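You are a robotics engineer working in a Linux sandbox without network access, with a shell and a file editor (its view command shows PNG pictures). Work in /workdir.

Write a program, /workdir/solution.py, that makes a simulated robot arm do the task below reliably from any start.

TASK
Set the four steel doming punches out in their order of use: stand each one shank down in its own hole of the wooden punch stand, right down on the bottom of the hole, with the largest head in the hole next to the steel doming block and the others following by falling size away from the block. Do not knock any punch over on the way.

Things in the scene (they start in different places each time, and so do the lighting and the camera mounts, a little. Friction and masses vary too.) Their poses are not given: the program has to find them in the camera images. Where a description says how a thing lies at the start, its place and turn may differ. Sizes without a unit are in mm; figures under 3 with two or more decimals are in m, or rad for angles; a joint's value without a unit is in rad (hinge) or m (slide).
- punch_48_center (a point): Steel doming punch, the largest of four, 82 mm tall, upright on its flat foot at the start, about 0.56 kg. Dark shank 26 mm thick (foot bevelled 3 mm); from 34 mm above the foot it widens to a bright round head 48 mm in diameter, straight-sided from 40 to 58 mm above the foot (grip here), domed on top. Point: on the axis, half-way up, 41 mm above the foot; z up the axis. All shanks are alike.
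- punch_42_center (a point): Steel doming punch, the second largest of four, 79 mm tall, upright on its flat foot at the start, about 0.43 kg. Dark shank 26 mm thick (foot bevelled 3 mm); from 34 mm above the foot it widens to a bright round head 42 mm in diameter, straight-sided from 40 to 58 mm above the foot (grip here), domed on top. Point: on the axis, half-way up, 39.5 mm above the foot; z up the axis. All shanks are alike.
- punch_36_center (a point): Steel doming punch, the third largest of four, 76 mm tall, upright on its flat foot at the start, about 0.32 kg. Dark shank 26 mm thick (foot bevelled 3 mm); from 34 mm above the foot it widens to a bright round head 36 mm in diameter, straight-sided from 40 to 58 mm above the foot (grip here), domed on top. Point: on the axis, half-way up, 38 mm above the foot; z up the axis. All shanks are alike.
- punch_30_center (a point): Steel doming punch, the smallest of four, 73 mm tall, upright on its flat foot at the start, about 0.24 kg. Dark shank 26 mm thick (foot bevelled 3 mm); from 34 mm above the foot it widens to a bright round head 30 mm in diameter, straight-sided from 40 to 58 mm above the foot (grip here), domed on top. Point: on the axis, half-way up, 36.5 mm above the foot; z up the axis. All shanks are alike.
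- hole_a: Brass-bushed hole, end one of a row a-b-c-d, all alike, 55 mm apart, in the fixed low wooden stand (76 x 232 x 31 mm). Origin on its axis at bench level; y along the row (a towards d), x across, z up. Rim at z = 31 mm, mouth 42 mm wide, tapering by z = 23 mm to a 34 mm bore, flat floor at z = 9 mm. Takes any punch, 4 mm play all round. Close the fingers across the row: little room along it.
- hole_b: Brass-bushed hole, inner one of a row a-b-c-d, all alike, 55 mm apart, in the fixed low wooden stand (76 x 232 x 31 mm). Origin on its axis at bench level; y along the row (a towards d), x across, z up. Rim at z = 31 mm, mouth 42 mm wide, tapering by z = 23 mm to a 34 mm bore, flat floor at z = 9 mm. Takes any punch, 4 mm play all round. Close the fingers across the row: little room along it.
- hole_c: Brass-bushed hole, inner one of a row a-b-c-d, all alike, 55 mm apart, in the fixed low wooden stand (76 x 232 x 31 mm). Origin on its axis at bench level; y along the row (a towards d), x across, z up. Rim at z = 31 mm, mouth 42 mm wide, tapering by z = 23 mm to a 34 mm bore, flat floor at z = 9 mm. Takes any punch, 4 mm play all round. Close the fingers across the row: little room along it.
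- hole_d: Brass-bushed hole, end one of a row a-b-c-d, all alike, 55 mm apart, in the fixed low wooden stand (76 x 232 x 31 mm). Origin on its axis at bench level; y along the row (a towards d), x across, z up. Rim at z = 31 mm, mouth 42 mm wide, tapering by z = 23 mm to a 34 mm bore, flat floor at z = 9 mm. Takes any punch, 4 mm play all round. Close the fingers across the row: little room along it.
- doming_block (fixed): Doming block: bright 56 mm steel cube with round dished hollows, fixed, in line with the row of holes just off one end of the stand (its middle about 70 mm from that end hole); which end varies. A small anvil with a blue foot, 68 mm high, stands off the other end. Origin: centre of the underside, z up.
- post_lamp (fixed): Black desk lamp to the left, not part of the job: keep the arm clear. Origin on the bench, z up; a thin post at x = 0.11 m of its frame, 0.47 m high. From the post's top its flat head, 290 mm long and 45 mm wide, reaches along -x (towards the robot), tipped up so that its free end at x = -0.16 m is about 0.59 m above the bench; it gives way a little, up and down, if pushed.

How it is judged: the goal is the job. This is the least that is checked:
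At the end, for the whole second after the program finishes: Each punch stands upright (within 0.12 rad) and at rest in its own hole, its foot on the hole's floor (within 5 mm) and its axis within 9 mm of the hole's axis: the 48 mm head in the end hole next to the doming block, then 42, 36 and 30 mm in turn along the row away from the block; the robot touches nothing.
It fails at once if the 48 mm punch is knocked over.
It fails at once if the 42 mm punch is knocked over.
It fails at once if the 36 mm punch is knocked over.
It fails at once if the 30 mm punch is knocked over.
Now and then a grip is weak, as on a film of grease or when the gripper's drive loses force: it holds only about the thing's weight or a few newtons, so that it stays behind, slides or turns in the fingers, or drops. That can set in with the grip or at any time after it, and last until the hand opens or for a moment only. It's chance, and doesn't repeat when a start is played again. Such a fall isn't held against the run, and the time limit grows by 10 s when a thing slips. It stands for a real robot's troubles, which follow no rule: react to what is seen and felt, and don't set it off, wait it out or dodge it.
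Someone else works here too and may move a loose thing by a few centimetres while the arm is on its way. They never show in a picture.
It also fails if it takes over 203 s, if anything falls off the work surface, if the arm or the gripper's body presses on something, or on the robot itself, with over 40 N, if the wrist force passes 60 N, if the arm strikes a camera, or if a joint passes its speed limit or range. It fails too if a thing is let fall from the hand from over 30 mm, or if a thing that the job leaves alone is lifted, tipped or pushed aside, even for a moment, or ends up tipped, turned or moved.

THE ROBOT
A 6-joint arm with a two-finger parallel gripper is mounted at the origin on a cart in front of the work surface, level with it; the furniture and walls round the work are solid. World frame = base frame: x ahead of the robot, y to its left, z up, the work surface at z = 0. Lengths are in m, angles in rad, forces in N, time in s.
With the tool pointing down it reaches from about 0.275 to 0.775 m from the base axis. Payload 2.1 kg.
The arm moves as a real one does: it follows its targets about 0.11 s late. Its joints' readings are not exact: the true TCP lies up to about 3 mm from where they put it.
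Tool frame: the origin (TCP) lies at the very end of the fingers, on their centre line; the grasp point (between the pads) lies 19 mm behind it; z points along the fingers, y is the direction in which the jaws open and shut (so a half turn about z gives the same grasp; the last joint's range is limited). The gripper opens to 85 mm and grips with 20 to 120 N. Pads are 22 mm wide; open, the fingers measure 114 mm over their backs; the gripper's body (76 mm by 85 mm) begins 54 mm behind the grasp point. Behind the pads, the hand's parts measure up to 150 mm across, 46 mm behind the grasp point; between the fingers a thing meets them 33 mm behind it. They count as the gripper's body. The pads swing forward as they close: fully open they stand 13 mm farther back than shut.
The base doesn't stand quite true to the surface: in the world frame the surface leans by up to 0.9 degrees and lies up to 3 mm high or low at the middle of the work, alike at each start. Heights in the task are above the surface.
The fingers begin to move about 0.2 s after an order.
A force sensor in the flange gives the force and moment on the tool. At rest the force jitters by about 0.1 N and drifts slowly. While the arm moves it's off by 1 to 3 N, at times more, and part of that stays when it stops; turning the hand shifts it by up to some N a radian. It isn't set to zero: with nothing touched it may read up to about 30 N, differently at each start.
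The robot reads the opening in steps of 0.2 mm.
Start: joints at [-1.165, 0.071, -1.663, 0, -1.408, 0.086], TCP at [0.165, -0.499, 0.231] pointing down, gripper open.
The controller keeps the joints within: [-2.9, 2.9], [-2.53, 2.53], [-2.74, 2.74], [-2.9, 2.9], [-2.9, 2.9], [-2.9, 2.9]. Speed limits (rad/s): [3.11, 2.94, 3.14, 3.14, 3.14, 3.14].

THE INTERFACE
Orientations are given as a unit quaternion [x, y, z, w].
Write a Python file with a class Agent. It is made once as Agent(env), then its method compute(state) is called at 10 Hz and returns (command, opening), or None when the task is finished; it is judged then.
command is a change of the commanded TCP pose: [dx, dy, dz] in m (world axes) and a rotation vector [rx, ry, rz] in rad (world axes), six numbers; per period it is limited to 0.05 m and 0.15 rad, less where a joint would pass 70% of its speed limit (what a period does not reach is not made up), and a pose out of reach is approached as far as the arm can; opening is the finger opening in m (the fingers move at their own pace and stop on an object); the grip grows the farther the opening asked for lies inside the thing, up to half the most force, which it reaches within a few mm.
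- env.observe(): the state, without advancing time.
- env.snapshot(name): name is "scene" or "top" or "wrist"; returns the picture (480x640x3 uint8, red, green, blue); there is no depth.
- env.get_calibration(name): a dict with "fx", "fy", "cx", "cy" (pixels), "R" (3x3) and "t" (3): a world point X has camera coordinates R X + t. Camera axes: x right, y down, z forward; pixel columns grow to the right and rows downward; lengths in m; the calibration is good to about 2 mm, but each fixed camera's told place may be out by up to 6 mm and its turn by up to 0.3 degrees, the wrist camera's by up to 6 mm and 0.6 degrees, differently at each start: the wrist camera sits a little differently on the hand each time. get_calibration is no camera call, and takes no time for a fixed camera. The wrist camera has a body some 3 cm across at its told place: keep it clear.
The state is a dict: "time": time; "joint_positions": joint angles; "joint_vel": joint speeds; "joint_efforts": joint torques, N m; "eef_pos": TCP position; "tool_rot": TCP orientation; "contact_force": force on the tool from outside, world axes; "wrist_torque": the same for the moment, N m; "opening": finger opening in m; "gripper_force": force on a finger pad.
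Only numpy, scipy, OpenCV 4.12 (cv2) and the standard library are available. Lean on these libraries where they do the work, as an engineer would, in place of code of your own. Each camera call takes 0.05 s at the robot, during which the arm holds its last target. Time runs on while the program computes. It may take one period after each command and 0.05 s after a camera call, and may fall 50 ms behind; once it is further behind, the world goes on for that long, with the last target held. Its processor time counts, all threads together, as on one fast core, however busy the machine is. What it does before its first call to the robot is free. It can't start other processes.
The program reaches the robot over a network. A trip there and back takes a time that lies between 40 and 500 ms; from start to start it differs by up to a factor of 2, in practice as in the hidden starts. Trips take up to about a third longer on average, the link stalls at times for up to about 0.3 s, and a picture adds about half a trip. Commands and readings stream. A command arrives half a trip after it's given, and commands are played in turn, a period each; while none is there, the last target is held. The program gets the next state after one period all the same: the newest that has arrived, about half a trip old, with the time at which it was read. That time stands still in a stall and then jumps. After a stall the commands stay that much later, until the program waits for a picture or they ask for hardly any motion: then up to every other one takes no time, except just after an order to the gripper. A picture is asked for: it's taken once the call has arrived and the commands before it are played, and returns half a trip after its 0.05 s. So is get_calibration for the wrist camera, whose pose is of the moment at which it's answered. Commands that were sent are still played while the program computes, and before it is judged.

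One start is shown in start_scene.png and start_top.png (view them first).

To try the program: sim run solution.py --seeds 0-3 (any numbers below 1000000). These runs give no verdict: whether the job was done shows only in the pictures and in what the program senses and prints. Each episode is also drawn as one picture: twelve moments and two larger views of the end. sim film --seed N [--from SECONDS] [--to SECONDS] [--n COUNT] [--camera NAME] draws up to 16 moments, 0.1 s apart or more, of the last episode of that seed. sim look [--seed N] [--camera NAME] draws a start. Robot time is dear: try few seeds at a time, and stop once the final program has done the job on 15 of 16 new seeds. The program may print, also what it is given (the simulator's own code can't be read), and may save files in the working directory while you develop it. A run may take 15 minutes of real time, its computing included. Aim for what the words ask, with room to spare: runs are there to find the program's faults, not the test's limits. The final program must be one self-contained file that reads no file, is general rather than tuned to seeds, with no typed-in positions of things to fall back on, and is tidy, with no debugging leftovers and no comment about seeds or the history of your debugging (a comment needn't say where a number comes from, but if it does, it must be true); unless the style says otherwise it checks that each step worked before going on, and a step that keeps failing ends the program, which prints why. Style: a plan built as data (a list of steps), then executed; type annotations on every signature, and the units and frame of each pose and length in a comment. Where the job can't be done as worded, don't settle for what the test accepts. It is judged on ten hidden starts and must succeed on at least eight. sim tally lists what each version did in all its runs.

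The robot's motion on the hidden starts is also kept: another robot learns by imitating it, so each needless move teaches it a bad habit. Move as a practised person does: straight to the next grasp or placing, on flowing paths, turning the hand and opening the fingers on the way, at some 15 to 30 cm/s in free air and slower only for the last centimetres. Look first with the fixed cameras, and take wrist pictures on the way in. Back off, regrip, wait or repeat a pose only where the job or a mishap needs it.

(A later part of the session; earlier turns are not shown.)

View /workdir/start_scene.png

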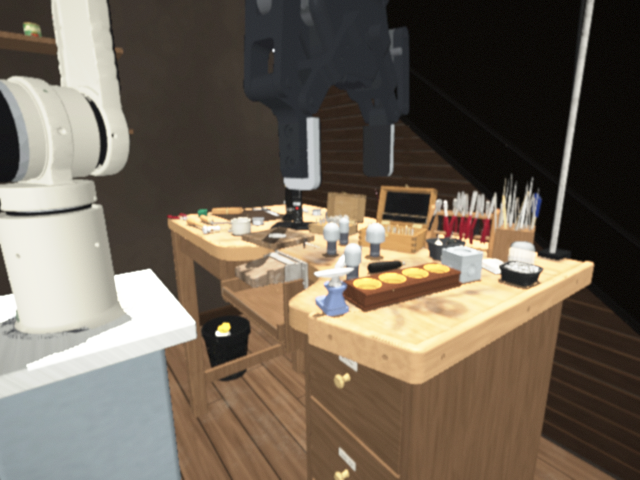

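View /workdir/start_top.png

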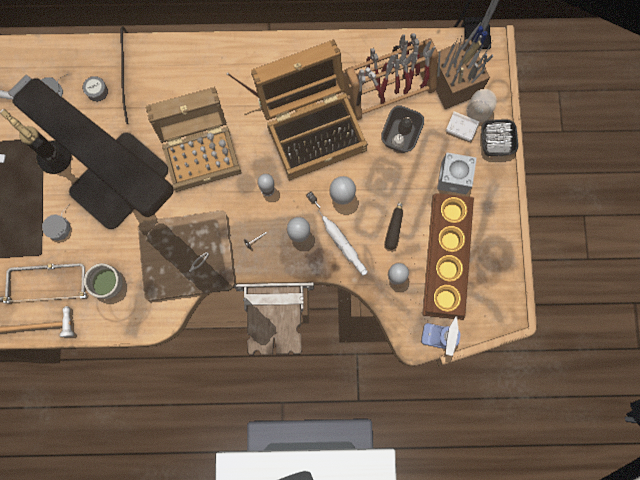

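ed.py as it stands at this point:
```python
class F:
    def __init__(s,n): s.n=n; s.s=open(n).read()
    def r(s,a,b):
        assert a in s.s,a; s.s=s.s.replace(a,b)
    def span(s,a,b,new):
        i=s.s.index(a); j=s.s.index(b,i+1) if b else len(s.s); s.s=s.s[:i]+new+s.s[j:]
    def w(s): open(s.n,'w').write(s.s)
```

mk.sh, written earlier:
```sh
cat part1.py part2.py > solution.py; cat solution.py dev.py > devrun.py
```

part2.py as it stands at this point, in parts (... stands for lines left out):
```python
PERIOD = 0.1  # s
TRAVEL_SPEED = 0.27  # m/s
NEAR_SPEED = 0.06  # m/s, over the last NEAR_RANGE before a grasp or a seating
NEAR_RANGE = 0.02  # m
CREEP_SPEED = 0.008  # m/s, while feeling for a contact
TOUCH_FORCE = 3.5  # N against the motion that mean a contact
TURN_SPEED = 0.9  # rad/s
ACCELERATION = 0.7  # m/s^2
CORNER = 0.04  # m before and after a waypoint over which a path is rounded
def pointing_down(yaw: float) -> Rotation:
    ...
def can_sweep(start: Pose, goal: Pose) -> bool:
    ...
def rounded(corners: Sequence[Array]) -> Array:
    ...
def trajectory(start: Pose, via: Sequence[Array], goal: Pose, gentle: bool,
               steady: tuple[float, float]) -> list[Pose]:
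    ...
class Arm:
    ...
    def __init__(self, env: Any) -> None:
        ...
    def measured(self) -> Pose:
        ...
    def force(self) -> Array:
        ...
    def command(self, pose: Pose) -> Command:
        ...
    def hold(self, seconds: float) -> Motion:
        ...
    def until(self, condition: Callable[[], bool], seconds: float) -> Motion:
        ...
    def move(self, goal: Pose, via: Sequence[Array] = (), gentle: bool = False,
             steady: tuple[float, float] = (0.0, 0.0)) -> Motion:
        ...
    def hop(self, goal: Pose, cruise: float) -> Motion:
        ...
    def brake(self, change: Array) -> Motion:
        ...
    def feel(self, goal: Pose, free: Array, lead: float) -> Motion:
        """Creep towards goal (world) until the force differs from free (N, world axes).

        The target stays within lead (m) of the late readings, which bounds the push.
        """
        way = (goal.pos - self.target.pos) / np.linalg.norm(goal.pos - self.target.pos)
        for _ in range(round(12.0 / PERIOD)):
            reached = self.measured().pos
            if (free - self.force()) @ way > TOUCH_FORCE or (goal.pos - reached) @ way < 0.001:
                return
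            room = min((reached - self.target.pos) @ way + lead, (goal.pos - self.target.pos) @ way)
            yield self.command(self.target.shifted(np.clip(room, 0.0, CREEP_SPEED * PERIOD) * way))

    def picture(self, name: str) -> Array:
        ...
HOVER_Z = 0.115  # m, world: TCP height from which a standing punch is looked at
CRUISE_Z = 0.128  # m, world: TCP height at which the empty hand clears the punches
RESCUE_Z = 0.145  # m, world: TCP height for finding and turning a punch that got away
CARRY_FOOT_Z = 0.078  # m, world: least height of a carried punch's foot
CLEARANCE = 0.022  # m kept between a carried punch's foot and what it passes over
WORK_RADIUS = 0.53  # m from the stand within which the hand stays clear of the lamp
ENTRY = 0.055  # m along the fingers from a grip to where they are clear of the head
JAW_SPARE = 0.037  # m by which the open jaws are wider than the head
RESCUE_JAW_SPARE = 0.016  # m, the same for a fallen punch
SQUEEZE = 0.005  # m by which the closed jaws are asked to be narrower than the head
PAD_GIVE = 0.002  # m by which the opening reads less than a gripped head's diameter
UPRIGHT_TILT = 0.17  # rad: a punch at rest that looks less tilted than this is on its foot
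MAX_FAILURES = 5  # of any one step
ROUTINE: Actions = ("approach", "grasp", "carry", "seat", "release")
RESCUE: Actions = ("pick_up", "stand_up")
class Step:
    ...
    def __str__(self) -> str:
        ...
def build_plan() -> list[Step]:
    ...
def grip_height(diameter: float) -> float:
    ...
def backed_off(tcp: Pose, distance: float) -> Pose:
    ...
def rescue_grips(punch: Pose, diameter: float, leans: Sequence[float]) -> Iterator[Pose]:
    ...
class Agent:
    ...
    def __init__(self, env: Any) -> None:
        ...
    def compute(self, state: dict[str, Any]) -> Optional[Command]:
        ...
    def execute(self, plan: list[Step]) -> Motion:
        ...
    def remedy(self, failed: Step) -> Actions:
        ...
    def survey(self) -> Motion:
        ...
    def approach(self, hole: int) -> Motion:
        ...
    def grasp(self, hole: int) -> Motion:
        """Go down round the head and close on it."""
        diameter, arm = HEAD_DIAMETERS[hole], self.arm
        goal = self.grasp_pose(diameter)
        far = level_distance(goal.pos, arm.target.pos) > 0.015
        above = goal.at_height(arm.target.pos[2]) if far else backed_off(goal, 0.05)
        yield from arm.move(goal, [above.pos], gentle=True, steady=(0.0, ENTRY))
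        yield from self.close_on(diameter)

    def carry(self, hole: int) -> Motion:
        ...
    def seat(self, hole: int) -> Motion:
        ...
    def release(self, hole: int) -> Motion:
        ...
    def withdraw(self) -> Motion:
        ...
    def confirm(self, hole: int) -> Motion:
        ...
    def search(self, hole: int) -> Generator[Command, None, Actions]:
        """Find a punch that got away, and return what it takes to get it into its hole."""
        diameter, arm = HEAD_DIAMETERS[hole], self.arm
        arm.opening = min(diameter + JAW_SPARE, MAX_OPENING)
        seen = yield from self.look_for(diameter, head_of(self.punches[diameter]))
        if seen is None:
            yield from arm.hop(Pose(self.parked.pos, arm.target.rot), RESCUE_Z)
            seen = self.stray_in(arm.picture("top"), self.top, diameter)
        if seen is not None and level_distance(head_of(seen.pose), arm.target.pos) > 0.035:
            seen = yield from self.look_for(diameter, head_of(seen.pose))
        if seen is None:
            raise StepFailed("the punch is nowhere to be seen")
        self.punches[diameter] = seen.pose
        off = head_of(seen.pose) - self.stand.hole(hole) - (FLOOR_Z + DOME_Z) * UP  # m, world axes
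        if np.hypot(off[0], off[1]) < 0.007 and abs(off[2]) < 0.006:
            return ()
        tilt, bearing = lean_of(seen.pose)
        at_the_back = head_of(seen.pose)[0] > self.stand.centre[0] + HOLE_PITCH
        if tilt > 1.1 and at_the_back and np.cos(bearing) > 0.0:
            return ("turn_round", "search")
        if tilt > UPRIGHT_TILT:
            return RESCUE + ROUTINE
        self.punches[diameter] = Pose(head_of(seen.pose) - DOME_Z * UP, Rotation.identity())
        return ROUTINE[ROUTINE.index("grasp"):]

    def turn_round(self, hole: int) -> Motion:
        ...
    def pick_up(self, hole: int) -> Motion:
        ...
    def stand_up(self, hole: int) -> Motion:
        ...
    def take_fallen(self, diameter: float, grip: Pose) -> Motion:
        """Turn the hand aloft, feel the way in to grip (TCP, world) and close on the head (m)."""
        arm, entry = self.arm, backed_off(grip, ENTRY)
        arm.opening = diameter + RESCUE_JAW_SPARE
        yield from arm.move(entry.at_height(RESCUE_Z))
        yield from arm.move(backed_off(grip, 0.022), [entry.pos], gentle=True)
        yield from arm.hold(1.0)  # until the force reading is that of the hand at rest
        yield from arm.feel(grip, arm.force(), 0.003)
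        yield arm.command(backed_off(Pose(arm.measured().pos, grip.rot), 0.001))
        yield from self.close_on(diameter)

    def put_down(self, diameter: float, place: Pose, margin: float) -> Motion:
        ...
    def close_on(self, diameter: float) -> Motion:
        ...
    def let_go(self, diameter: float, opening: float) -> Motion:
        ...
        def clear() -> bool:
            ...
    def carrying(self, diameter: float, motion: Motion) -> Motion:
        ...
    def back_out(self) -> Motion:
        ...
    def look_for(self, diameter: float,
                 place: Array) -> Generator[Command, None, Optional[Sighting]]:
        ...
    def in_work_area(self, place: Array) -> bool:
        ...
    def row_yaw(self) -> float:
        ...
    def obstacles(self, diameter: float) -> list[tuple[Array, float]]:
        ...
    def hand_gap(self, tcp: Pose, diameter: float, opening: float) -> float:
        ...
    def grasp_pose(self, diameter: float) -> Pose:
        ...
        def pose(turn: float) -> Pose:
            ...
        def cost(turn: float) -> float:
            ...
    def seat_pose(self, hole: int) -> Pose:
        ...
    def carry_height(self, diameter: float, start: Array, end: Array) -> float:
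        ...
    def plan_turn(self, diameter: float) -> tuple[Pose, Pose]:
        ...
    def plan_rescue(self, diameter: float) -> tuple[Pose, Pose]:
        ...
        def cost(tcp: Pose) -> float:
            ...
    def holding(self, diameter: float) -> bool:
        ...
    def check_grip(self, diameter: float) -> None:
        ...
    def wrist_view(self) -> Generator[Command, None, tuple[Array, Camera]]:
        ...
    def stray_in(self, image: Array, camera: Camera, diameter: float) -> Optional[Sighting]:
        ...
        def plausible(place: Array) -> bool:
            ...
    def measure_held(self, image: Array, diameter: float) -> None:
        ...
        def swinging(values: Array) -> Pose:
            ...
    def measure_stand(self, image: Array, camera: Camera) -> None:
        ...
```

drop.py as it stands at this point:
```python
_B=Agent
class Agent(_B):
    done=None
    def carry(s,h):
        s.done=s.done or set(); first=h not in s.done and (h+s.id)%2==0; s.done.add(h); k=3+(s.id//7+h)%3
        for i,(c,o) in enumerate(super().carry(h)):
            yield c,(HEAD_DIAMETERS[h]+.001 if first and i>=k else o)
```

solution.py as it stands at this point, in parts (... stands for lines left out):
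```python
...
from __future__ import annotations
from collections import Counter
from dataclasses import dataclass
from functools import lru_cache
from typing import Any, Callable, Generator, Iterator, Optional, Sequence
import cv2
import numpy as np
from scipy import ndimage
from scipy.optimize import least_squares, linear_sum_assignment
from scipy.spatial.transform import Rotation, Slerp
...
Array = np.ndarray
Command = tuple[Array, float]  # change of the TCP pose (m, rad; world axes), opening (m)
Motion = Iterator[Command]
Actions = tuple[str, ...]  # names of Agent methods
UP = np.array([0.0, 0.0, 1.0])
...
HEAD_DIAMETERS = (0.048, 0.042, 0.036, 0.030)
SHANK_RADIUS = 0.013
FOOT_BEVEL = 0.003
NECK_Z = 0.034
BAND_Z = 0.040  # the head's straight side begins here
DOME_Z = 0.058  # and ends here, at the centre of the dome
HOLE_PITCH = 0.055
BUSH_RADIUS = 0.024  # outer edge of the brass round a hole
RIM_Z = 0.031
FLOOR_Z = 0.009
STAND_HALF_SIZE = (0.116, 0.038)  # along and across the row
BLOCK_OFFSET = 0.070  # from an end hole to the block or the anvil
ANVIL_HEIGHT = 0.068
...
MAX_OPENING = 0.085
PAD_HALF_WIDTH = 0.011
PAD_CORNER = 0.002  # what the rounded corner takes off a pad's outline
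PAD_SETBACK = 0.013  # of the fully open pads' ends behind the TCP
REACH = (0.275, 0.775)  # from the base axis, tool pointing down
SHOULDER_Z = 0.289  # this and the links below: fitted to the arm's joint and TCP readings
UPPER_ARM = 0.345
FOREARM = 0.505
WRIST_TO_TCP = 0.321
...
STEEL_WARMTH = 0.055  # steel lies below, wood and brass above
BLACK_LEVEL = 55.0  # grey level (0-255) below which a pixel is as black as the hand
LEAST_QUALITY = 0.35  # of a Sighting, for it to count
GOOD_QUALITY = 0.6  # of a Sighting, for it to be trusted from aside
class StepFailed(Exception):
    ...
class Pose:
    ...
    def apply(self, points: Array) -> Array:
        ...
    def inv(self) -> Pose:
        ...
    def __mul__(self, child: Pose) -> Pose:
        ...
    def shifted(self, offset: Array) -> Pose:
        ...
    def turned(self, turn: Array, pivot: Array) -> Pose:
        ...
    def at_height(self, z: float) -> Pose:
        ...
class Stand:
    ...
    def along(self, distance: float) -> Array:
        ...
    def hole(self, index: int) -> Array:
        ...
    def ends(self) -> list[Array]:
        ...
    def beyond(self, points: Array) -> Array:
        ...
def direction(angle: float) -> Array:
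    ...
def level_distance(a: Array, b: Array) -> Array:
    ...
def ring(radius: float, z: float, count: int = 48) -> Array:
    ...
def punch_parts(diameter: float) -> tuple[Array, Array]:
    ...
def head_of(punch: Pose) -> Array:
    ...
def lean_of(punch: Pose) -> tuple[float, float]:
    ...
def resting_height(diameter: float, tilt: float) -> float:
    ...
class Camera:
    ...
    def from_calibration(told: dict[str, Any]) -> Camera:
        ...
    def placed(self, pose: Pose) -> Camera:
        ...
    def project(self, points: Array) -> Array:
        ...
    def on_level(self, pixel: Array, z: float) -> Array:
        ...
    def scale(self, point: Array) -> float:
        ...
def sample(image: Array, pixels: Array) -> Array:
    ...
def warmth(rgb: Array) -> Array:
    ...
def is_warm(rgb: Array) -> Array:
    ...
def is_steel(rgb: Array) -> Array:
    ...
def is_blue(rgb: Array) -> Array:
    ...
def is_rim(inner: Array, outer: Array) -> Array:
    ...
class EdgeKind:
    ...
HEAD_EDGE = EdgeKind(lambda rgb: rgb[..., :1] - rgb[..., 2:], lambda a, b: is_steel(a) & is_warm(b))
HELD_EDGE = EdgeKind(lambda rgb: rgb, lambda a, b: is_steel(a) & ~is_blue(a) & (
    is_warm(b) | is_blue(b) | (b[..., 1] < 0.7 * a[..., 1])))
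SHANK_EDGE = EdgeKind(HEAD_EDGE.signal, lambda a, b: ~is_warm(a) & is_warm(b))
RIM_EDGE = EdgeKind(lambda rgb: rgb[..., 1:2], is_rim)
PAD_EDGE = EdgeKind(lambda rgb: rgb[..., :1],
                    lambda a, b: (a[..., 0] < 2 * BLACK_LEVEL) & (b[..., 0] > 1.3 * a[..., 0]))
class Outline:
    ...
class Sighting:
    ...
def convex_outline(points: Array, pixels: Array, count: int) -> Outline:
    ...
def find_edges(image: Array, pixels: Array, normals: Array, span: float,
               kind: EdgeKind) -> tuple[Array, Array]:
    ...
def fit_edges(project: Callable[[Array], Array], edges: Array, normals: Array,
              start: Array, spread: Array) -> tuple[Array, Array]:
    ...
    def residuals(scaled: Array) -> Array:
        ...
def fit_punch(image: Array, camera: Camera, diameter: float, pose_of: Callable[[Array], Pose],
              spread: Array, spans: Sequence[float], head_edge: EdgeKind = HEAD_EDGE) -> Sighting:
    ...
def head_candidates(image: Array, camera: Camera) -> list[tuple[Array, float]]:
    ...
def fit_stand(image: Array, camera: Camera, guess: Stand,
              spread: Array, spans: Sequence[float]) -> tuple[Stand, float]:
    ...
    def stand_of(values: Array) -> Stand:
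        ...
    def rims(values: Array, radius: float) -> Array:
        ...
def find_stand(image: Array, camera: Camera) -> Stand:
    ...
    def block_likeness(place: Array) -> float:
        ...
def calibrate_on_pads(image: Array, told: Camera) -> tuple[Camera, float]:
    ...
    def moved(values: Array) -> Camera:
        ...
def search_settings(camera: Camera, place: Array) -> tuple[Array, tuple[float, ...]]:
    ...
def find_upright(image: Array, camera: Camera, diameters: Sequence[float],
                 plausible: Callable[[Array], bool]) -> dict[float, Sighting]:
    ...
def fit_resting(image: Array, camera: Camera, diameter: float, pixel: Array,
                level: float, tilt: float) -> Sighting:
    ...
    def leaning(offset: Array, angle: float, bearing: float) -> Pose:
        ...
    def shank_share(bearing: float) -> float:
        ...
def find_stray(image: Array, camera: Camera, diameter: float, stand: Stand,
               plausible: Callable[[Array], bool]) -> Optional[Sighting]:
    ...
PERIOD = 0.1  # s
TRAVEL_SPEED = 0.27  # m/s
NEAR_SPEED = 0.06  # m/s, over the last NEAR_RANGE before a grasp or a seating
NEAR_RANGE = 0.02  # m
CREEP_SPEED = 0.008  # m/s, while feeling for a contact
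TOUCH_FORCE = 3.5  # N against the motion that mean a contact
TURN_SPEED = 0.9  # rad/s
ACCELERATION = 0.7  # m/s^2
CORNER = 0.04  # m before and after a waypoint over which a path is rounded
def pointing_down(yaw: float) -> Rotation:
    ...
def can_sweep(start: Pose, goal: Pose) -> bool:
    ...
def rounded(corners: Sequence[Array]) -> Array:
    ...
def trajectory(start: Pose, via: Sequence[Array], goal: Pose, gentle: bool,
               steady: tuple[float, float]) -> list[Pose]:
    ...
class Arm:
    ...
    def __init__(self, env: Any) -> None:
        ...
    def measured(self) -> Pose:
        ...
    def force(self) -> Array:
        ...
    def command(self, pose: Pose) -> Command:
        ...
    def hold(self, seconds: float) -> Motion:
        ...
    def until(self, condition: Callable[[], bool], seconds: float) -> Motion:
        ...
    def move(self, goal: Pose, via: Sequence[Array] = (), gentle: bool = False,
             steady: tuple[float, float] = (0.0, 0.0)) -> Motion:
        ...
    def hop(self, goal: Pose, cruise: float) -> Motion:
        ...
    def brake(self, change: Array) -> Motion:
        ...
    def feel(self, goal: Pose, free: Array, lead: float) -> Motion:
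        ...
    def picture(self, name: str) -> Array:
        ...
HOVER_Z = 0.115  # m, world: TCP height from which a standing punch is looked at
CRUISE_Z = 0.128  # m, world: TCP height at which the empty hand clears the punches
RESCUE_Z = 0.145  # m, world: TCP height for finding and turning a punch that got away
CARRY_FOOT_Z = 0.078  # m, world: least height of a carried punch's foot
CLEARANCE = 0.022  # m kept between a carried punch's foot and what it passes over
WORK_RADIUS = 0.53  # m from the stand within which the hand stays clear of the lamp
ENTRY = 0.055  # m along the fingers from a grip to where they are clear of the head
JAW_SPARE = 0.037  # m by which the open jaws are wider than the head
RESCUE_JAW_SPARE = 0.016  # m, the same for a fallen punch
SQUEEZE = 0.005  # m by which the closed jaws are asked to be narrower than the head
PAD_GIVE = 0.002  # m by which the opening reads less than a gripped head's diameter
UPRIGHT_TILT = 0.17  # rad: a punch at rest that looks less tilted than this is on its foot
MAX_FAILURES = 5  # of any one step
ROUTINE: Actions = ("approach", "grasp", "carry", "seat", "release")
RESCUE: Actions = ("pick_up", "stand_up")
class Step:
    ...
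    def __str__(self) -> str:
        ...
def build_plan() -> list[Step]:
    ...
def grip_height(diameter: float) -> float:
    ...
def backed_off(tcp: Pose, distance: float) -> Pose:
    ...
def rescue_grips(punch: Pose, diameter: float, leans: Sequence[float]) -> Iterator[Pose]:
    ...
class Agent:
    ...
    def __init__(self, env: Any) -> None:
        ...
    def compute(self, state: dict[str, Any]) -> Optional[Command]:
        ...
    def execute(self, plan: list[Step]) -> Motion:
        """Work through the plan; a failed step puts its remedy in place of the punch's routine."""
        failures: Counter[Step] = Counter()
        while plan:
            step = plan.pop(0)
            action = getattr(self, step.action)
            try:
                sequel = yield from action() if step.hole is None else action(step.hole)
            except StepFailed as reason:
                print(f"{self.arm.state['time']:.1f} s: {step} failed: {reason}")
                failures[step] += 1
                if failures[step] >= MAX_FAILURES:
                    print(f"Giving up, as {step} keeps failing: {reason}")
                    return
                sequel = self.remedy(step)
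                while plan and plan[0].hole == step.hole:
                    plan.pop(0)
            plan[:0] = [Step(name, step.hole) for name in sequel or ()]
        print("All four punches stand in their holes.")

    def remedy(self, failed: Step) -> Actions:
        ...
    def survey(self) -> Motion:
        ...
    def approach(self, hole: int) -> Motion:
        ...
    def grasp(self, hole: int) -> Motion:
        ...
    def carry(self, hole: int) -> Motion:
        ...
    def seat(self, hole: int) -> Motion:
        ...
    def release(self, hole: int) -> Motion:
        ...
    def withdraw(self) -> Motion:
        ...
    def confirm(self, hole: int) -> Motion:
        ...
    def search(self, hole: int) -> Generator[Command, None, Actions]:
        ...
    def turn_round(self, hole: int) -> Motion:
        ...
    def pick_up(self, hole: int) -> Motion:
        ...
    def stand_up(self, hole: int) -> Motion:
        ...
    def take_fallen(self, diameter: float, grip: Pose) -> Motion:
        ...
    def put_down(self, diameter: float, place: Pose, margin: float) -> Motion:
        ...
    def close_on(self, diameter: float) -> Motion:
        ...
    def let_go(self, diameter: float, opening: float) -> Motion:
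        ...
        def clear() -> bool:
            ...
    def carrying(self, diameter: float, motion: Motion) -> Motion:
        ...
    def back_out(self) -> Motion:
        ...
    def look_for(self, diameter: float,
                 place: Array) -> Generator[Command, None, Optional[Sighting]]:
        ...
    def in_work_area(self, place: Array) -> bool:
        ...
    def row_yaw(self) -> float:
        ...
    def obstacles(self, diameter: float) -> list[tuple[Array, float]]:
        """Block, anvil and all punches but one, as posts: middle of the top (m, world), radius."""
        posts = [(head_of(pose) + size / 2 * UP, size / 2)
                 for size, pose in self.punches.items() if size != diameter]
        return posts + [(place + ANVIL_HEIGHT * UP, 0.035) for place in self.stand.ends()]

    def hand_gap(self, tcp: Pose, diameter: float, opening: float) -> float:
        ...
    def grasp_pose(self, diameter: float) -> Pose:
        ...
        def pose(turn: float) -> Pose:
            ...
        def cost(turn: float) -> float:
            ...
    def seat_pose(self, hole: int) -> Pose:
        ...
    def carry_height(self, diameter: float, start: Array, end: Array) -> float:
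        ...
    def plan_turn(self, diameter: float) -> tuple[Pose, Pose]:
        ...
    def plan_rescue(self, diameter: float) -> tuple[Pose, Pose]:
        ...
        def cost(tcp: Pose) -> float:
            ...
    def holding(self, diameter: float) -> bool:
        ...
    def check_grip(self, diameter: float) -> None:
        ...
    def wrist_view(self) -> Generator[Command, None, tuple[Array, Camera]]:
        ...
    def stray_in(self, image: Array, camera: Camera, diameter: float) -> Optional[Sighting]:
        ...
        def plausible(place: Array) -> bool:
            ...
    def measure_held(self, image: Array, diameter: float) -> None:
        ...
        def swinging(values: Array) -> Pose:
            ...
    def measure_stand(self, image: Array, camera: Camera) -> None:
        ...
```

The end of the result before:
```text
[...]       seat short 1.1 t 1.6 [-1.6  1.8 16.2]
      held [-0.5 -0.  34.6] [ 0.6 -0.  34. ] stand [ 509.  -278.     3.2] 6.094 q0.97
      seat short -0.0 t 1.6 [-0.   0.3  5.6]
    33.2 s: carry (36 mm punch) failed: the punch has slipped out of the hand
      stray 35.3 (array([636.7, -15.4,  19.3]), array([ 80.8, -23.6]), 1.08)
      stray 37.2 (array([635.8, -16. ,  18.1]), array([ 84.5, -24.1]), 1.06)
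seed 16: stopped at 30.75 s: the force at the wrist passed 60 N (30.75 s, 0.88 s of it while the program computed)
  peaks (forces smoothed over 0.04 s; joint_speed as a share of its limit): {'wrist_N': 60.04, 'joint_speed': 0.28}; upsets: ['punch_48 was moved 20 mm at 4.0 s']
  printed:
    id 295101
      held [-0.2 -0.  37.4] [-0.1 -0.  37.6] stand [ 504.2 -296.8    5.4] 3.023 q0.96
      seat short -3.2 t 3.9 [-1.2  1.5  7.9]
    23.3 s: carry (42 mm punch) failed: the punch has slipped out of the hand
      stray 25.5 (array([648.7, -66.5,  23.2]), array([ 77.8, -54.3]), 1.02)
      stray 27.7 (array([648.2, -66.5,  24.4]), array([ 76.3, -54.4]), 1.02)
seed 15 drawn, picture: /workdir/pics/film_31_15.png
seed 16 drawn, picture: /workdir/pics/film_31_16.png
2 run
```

```bash
cd /workdir; a=$(sim film --seed 15 --from 37.2 --to 39.7 --n 4 --camera wrist | grep -o '/work.*png'); b=$(sim film --seed 16 --from 27.7 --to 30.7 --n 4 --camera wrist| grep -o '/work.*png'); python -c "
import cv2,numpy as np
cv2.imwrite('m1.png',np.vstack([cv2.imread('$a'),cv2.imread('$b')]))"
```

View /workdir/m1.png

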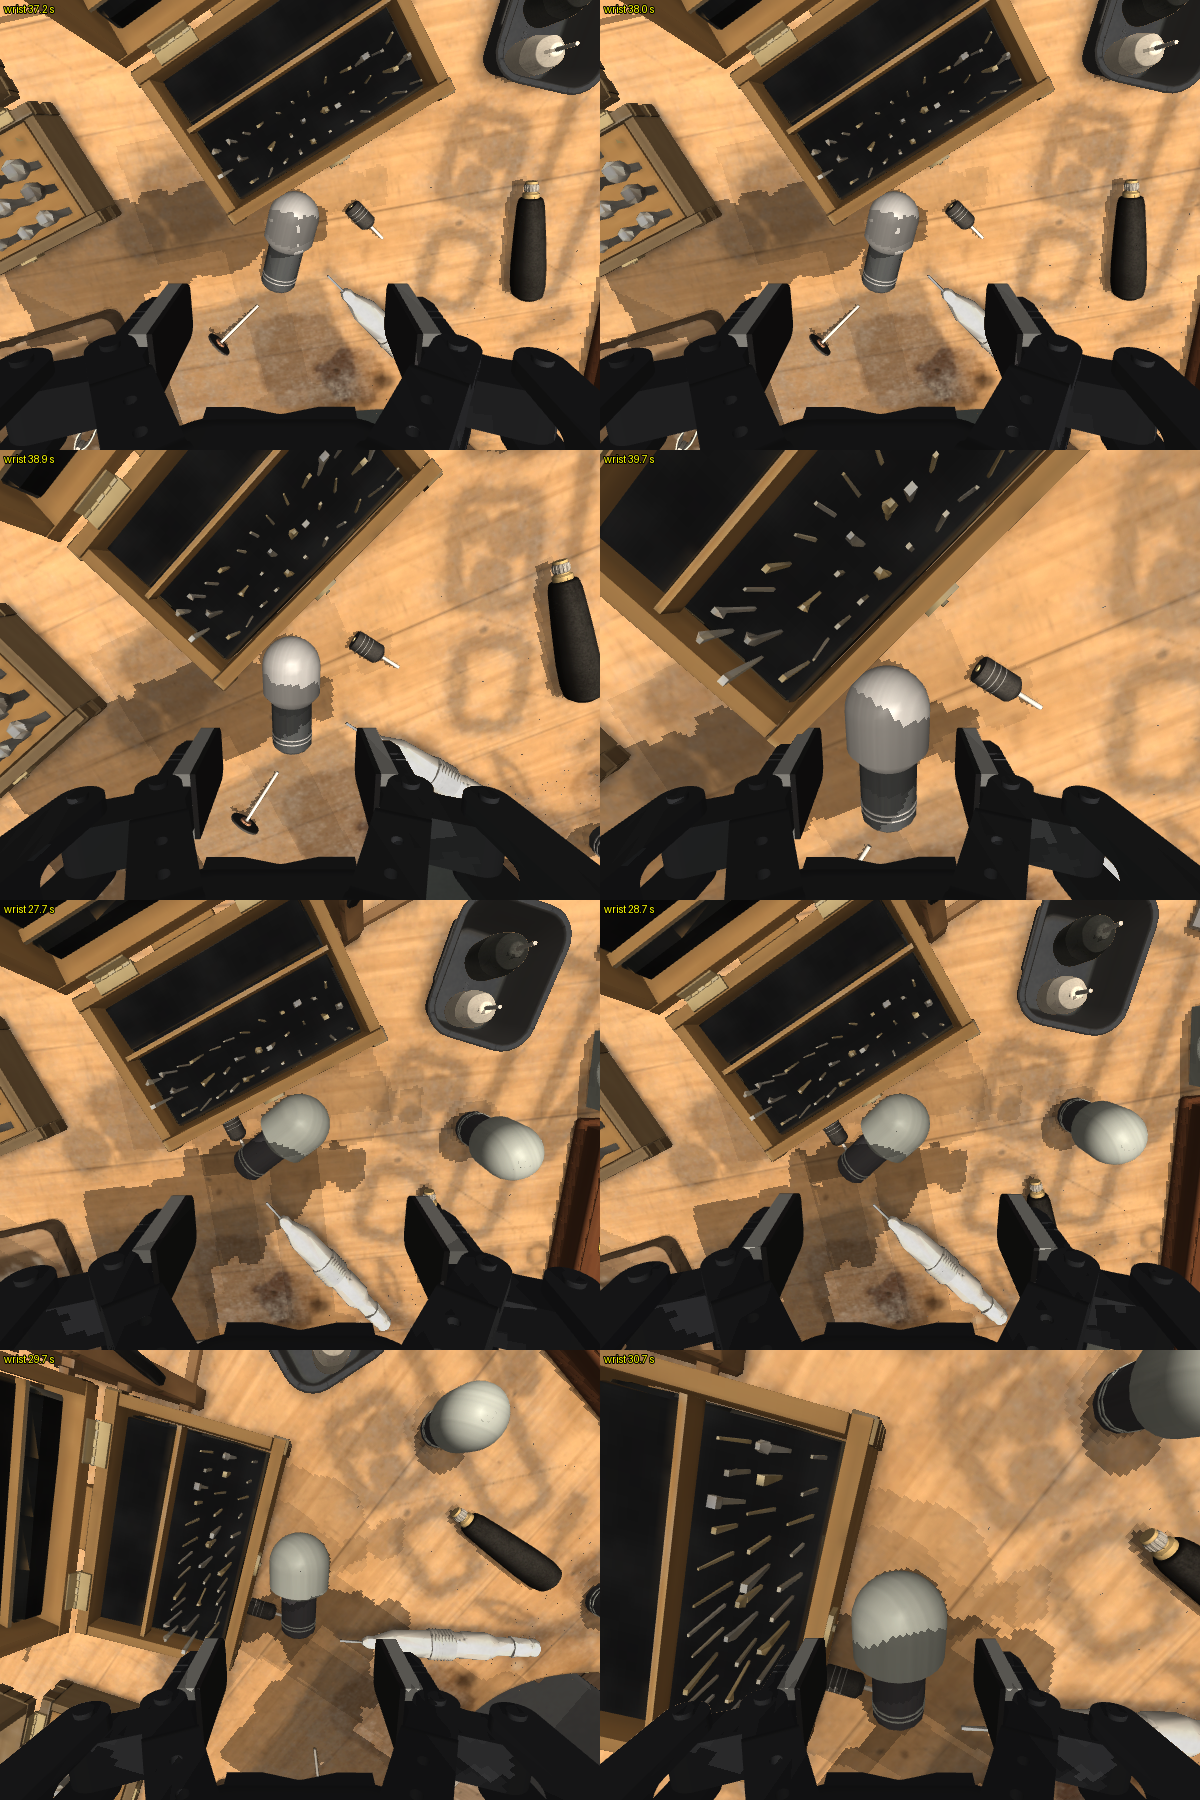

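```bash
cd /workdir; python - <<'E'
from ed import F
f=F('part2.py')
f.span("        yield from arm.move(backed_off(grip, 0.022)","        yield from self.close_on",'''        yield from arm.move(entry, gentle=True)
        yield from arm.hold(1.0)  # until the force reading is that of the hand at rest
        yield from arm.feel(grip, arm.force(), 0.0035)
        yield arm.command(backed_off(Pose(arm.measured().pos, grip.rot), 0.001))
        if np.linalg.norm(arm.target.pos - grip.pos) > 0.014:
            yield from self.back_out()
            raise StepFailed("something beside the fallen punch is in the fingers' way")
''')
f.r("round(12.0 / PERIOD)","round(20.0 / PERIOD)")
f.w()
E
sh mk.sh; sed 's/(h+s.id)%2==0/h==2/; s/np.cos(bearing) > 0.0/np.cos(bearing) > -0.25/' droptest.py > droptest2.py; sim run droptest2.py --seeds 13,15 | grep -v "  up"
```

```text
seed 13: ran (132.85 s, 2.07 s of it while the program computed)
  peaks (forces smoothed over 0.04 s; joint_speed as a share of its limit): {'wrist_N': 26.63, 'joint_speed': 0.41}; upsets: ['punch_48 was moved 32 mm at 3.2 s']
  printed:
    id 141200
      held [-0.4 -0.  37.7] [-0.4 -0.  37.8] stand [ 519.3 -278.2    3.7] 3.005 q0.97
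      seat short -1.4 t 3.3 [0.5 0.2 6.9]
    22.2 s: carry (42 mm punch) failed: the punch has slipped out of the hand
      stray 24.6 (array([542.4,  18.6,  59.3]), array([0., 0.]), 0.98)
      held [-0.5  0.  34.7] [-0.3  0.  34.4] stand [ 519.1 -277.7    2.3] 3.007 q0.97
      seat short 0.5 t 1.6 [-0.2  1.4 14.5]
    39.2 s: carry (36 mm punch) failed: the punch has slipped out of the hand
      stray 41.7 (array([591.3, -13.8,  21.6]), array([ 77.1, -96.7]), 1.14)
      stray 44.1 (array([590.6, -13.3,  21.3]), array([ 81.1, -97.4]), 1.14)
      stray 79.3 (array([586. ,  23.8,  21.5]), array([ 81.1, 114.6]), 1.16)
      rescue [592.7   9.1  10.5] [ 25.2 -55.  -79.6] [543.3  19.4   1.6] [ -0.   69.3 -72.1]
      held [-0.5  0.  32.7] [ 0.1  0.  34.2] stand [ 519.3 -277.     2.3] 3.006 q0.97
      seat short 0.8 t 1.7 [-1.3  2.4 21. ]
      held [-0.2 -0.  32.5] [ 0.2  0.  31.2] stand [ 519.  -276.5    2.3] 3.004 q0.97
      seat short 0.9 t 1.7 [-3.1  3.  18.7]
    All four punches stand in their holes.
seed 15: ran (115.84 s, 1.6 s of it while the program computed)
  peaks (forces smoothed over 0.04 s; joint_speed as a share of its limit): {'wrist_N': 17.05, 'joint_speed': 0.54}
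  printed:
    id 204228
      held [-0.6  0.  37.8] [ 0.7  0.  37.3] stand [ 508.9 -276.9    1.5] 6.101 q0.97
      seat short 1.7 t 1.5 [-0.4  4.5 28.3]
      held [-0.6 -0.  34.7] [ 0.3 -0.  39.2] stand [ 509.5 -278.     3.2] 6.097 q0.97
      seat short -0.5 t 2.2 [-0.5  0.2 10. ]
    28.5 s: carry (36 mm punch) failed: the punch has slipped out of the hand
      stray 30.6 (array([625.5,   5.1,  19.3]), array([84.3, 11.7]), 1.08)
      stray 32.6 (array([625.2,   5. ,  19.2]), array([84.5, 12.1]), 1.07)
      stray 65.1 (array([589.5, -12.6,  21.5]), array([  79.7, -135.3]), 1.07)
      rescue [601.9  -0.3  11.5] [ 51.   50.5 -69.7] [502.4  -5.1   1.2] [-21.3  51.5 -83. ]
      held [-0.3 -0.  32.3] [ 0.8 -0.1 36. ] stand [ 509.3 -278.2    3.2] 6.095 q0.97
      seat short -1.0 t 2.3 [-0.  -0.   6.4]
      held [-0.5  0.  32.6] [ 1.1 -0.  31.3] stand [ 509.5 -278.5    3.2] 6.095 q0.97
      seat short -1.5 t 2.9 [-0.   1.1  7.7]
    All four punches stand in their holes.
seed 13 drawn, picture: /workdir/pics/film_33_13.png
seed 15 drawn, picture: /workdir/pics/film_33_15.png
2 run
```

```bash
cd /workdir; python - <<'E'
from ed import F
f=F('part2.py')
f.r('''                    plan.pop(0)
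            plan[:0]''','''                    plan.pop(0)
                if step.action == "confirm":
                    plan.append(Step("withdraw"))
            plan[:0]''')
f.r('''as posts: middle of the top (m, world), radius."""''','''as posts: top (m, world) and radius (m)."""''')
f.w()
E
sh mk.sh; awk 'length>100{print FNR": "$0}' solution.py; python - <<'E'
import ast
for n in ast.walk(ast.parse(open('/workdir/solution.py').read())):
    if isinstance(n,ast.FunctionDef) and (n.returns is None or any(a.annotation is None and a.arg!='self' for a in n.args.args)): print('unannotated',n.name)
E
grep -n "print(\|seed\|open(" solution.py; sed -n '/^# -* the job/,/the steps after a mishap/p' solution.py; sim run solution.py --seeds 100-107
```

```text
762:                print(f"{self.arm.state['time']:.1f} s: {step} failed: {reason}")
765:                    print(f"Giving up, as {step} keeps failing: {reason}")
773:        print("All four punches stand in their holes.")
# ---------------------------------------------------------------- the job

HOVER_Z = 0.115  # m, world: TCP height from which a standing punch is looked at
CRUISE_Z = 0.128  # m, world: TCP height at which the empty hand clears the punches
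RESCUE_Z = 0.145  # m, world: TCP height for finding and turning a punch that got away
CARRY_FOOT_Z = 0.078  # m, world: least height of a carried punch's foot
CLEARANCE = 0.022  # m kept between a carried punch's foot and what it passes over
WORK_RADIUS = 0.53  # m from the stand within which the hand stays clear of the lamp
ENTRY = 0.055  # m along the fingers from a grip to where they are clear of the head
JAW_SPARE = 0.037  # m by which the open jaws are wider than the head
RESCUE_JAW_SPARE = 0.016  # m, the same for a fallen punch
SQUEEZE = 0.005  # m by which the closed jaws are asked to be narrower than the head
PAD_GIVE = 0.002  # m by which the opening reads less than a gripped head's diameter
UPRIGHT_TILT = 0.17  # rad: a punch at rest that looks less tilted than this is on its foot
MAX_FAILURES = 5  # of any one step

ROUTINE: Actions = ("approach", "grasp", "carry", "seat", "release")
RESCUE: Actions = ("pick_up", "stand_up")


@dataclass(frozen=True)
class Step:
    """One entry of the plan."""
    action: str  # the Agent method that does it and checks it; it may return actions to do next
    hole: Optional[int] = None  # the hole, and so the punch, that it is about

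    def __str__(self) -> str:
        if self.hole is None:
            return self.action
        return f"{self.action} ({1000 * HEAD_DIAMETERS[self.hole]:.0f} mm punch)"


def build_plan() -> list[Step]:
    holes = range(len(HEAD_DIAMETERS))
    return [Step("survey"),
            *(Step(action, hole) for hole in holes for action in ROUTINE),
            Step("withdraw"),
            *(Step("confirm", hole) for hole in holes)]


def grip_height(diameter: float) -> float:
    """TCP height above the foot (m) with the pads on the band and the dome clear of the palm."""
    return max(DOME_Z + diameter / 2 - 0.045, 0.032)


def backed_off(tcp: Pose, distance: float) -> Pose:
    """A TCP pose (world) drawn back by distance (m) along the fingers."""
    return tcp.shifted(-distance * tcp.rot.apply(UP))


def rescue_grips(punch: Pose, diameter: float, leans: Sequence[float]) -> Iterator[Pose]:
    """TCP poses (world) on the band of a fallen punch (world), leaning its way by leans (rad)."""
    tilt, bearing = lean_of(punch)
    band = punch.apply((BAND_Z + DOME_Z) / 2 * UP)
    for lean in sorted({min(tilt, limit) for limit in leans}):
        depth = min(0.012, (band[2] - 0.003 - PAD_HALF_WIDTH * np.sin(lean)) / np.cos(lean))
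        for spin in np.linspace(0.0, 2 * np.pi, 12 if lean == tilt else 2, endpoint=False):
            rot = Rotation.from_euler("yz", [lean, bearing]) * pointing_down(spin)
            yield Pose(band + rot.apply(depth * UP), rot)


class Agent:
    """Runs the plan, one command per period."""

    def __init__(self, env: Any) -> None:
        self.arm = Arm(env)
        self.parked = self.arm.target  # TCP pose (world) that leaves the top camera's view free
        self.top = Camera.from_calibration(env.get_calibration("top"))  # world
        self.scene = Camera.from_calibration(env.get_calibration("scene"))  # world
        wrist = Camera.from_calibration(env.get_calibration("wrist"))
        self.told_wrist = wrist.placed(self.parked.inv() * wrist.pose)  # tool frame
        self.wrist = self.told_wrist  # tool frame, corrected on the pads
        self.wrist_quality = 0.0
        self.stand: Optional[Stand] = None
        self.floor_felt = False  # whether the stand's height is known by touch
        self.punches: dict[float, Pose] = {}  # head diameter (m) -> last known pose, world
        self.spots: dict[float, Array] = {}  # head diameter (m) -> where it stood (m, world)
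        self.held: Optional[Pose] = None  # the punch in the hand, tool frame
        self.set_down: Optional[Pose] = None  # world: where a rescued punch is to stand
        self.last_look: Optional[Array] = None  # scene picture of the finished row
        self.commands = self.execute(build_plan())

    def compute(self, state: dict[str, Any]) -> Optional[Command]:
        self.arm.state = state
        return next(self.commands, None)

    def execute(self, plan: list[Step]) -> Motion:
        """Work through the plan; a failed step puts its remedy in place of the punch's routine."""
        failures: Counter[Step] = Counter()
        while plan:
            step = plan.pop(0)
            action = getattr(self, step.action)
            try:
                sequel = yield from action() if step.hole is None else action(step.hole)
            except StepFailed as reason:
                print(f"{self.arm.state['time']:.1f} s: {step} failed: {reason}")
                failures[step] += 1
                if failures[step] >= MAX_FAILURES:
                    print(f"Giving up, as {step} keeps failing: {reason}")
                    return
                sequel = self.remedy(step)
                while plan and plan[0].hole == step.hole:
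                    plan.pop(0)
                if step.action == "confirm":
                    plan.append(Step("withdraw"))
            plan[:0] = [Step(name, step.hole) for name in sequel or ()]
        print("All four punches stand in their holes.")

    def remedy(self, failed: Step) -> Actions:
        if failed.hole is None or failed.action == "release":
            return (failed.action,)
        if failed.action in ("carry", "seat") and self.holding(HEAD_DIAMETERS[failed.hole]):
            return ROUTINE[ROUTINE.index("carry"):]
        return ("search",)

    # ---- the steps of the job

    def survey(self) -> Motion:
        """Find the stand, the block's end of it and the punches with the top camera."""
        image = self.arm.picture("top")
        self.stand = find_stand(image, self.top)
        found = find_upright(image, self.top, HEAD_DIAMETERS, self.in_work_area)
        if len(found) < len(HEAD_DIAMETERS):
            raise StepFailed(f"only {len(found)} punches are in view")
        self.punches = {diameter: seen.pose for diameter, seen in found.items()}
        yield from ()

    def approach(self, hole: int) -> Motion:
        """Bring the open hand over the punch and measure where it and its neighbours stand now."""
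        diameter, arm = HEAD_DIAMETERS[hole], self.arm
        arm.opening = min(diameter + JAW_SPARE, MAX_OPENING)
        yield from arm.hop(self.grasp_pose(diameter).at_height(HOVER_Z), CRUISE_Z)
        image, camera = yield from self.wrist_view()
        found = find_upright(image, camera, HEAD_DIAMETERS[hole:], self.in_work_area)
        trusted = {size: seen.pose for size, seen in found.items() if seen.quality > GOOD_QUALITY
                   or size == diameter and level_distance(seen.pose.pos, arm.target.pos) < 0.02}
        self.punches.update(trusted)
        if diameter not in trusted:
            raise StepFailed("the punch does not stand where it did")
        self.spots[diameter] = trusted[diameter].pos

    def grasp(self, hole: int) -> Motion:
        """Go down round the head and close on it."""
        diameter, arm = HEAD_DIAMETERS[hole], self.arm
        goal = self.grasp_pose(diameter)
        far = level_distance(goal.pos, arm.target.pos) > 0.015
        above = goal.at_height(arm.target.pos[2]) if far else backed_off(goal, 0.05)
        yield from arm.move(goal, [above.pos], gentle=True, steady=(0.0, ENTRY))
        yield from self.close_on(diameter)

    def carry(self, hole: int) -> Motion:
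        """Take the punch over its hole, and measure both the hole and the punch in the hand."""
        diameter, arm = HEAD_DIAMETERS[hole], self.arm
        arm.opening = diameter - SQUEEZE
        seat = self.seat_pose(hole)
        hang = seat.pos[2] - self.stand.centre[2] - FLOOR_Z  # m from the TCP down to the foot
        cruise = self.carry_height(diameter, arm.target.pos, seat.pos) + hang
        yield from self.carrying(diameter, arm.hop(seat.at_height(CARRY_FOOT_Z + hang), cruise))
        image, camera = yield from self.wrist_view()
        self.measure_held(image, diameter)
        self.measure_stand(image, camera)

    def seat(self, hole: int) -> Motion:
        """Lower the shank into the hole until the floor takes the weight."""
        diameter, arm = HEAD_DIAMETERS[hole], self.arm
        goal, free = self.seat_pose(hole), arm.force()
        landing = goal.shifted(-0.0004 * UP if self.floor_felt else np.zeros(3))
        # With the shank in the hole the grip is eased, so a blocked punch slides in the pads.
        eased = min(arm.state["opening"] + 0.0007, diameter - 0.001)  # m
        descent = arm.move(landing, [goal.pos + 0.042 * UP], gentle=True, steady=(0.0, 0.03))
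        for command in self.carrying(diameter, descent):
            yield command
            if arm.target.pos[2] < goal.pos[2] + 0.045:
                arm.opening = eased
        yield from self.carrying(diameter, arm.feel(goal.shifted(-0.007 * UP), free, 0.0016))
        short = arm.measured().pos[2] - goal.pos[2]  # m
        if short > 0.005:
            raise StepFailed("the punch stopped above the floor of the hole")
        if short > -0.004 and not self.floor_felt:
            self.stand = Stand(self.stand.centre + short * UP, self.stand.heading)
            self.floor_felt = True
        self.punches[diameter] = goal * self.held

    def release(self, hole: int) -> Motion:
        """Let go, opening already as wide as the next punch needs."""
        following = HEAD_DIAMETERS[min(hole + 1, len(HEAD_DIAMETERS) - 1)]
        yield from self.let_go(HEAD_DIAMETERS[hole], following + JAW_SPARE)

    def withdraw(self) -> Motion:
        """Lift the hand clear and look at the row from the side."""
        yield from self.arm.move(self.arm.target.at_height(CRUISE_Z))
        self.last_look = self.arm.picture("scene")

    def confirm(self, hole: int) -> Motion:
        """Check in the side view that the punch's dome still shows over its hole."""
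        dome = self.stand.hole(hole) + ring(0.005, FLOOR_Z + DOME_Z + 0.1 * HEAD_DIAMETERS[hole])
        rgb = sample(self.last_look, self.scene.project(dome)[None])
        if np.median(warmth(rgb)) > 1.5 * STEEL_WARMTH or np.median(rgb) < BLACK_LEVEL:
            raise StepFailed("no head shows over the hole")
        yield from ()

    # ---- the steps after a mishap
seed 100: ran (4.47 s)
  peaks (forces smoothed over 0.04 s; joint_speed as a share of its limit): {'wrist_N': 0.04, 'joint_speed': 0.0}
  printed:
    0.8 s: survey failed: the doming block cannot be told from the anvil
    1.3 s: survey failed: the doming block cannot be told from the anvil
    1.9 s: survey failed: the doming block cannot be told from the anvil
    2.4 s: survey failed: the doming block cannot be told from the anvil
    2.9 s: survey failed: the doming block cannot be told from the anvil
    Giving up, as survey keeps failing: the doming block cannot be told from the anvil
seed 101: ran (47.14 s, 0.38 s of it while the program computed)
  peaks (forces smoothed over 0.04 s; joint_speed as a share of its limit): {'wrist_N': 14.73, 'joint_speed': 0.3}
  printed:
    All four punches stand in their holes.
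seed 102: ran (46.14 s, 0.47 s of it while the program computed)
  peaks (forces smoothed over 0.04 s; joint_speed as a share of its limit): {'wrist_N': 15.86, 'joint_speed': 0.33}; upsets: ['punch_48 was moved 26 mm at 2.8 s']
  printed:
    All four punches stand in their holes.
seed 103: ran (47.42 s, 0.57 s of it while the program computed)
  peaks (forces smoothed over 0.04 s; joint_speed as a share of its limit): {'wrist_N': 16.39, 'joint_speed': 0.4}; upsets: ['punch_48 was moved 18 mm at 3.1 s']
  printed:
    All four punches stand in their holes.
seed 104: ran (48.01 s, 0.52 s of it while the program computed)
  peaks (forces smoothed over 0.04 s; joint_speed as a share of its limit): {'wrist_N': 15.86, 'joint_speed': 0.33}
  printed:
    All four punches stand in their holes.
seed 105: ran (51.89 s, 0.53 s of it while the program computed)
  peaks (forces smoothed over 0.04 s; joint_speed as a share of its limit): {'wrist_N': 16.25, 'joint_speed': 0.31}; upsets: ['punch_48 was moved 29 mm at 3.7 s']
  printed:
    All four punches stand in their holes.
seed 106: ran (52.01 s, 0.44 s of it while the program computed)
  peaks (forces smoothed over 0.04 s; joint_speed as a share of its limit): {'wrist_N': 13.29, 'joint_speed': 0.39}
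  printed:
    All four punches stand in their holes.
seed 107: ran (48.03 s, 0.53 s of it while the program computed)
  peaks (forces smoothed over 0.04 s; joint_speed as a share of its limit): {'wrist_N': 15.64, 'joint_speed': 0.31}
  printed:
    All four punches stand in their holes.
seed 101 drawn, picture: /workdir/pics/film_41_101.png
seed 102 drawn, picture: /workdir/pics/film_41_102.png
seed 103 drawn, picture: /workdir/pics/film_41_103.png
seed 104 drawn, picture: /workdir/pics/film_41_104.png
seed 105 drawn, picture: /workdir/pics/film_41_105.png
seed 106 drawn, picture: /workdir/pics/film_41_106.png
seed 107 drawn, picture: /workdir/pics/film_41_107.png
8 run
```

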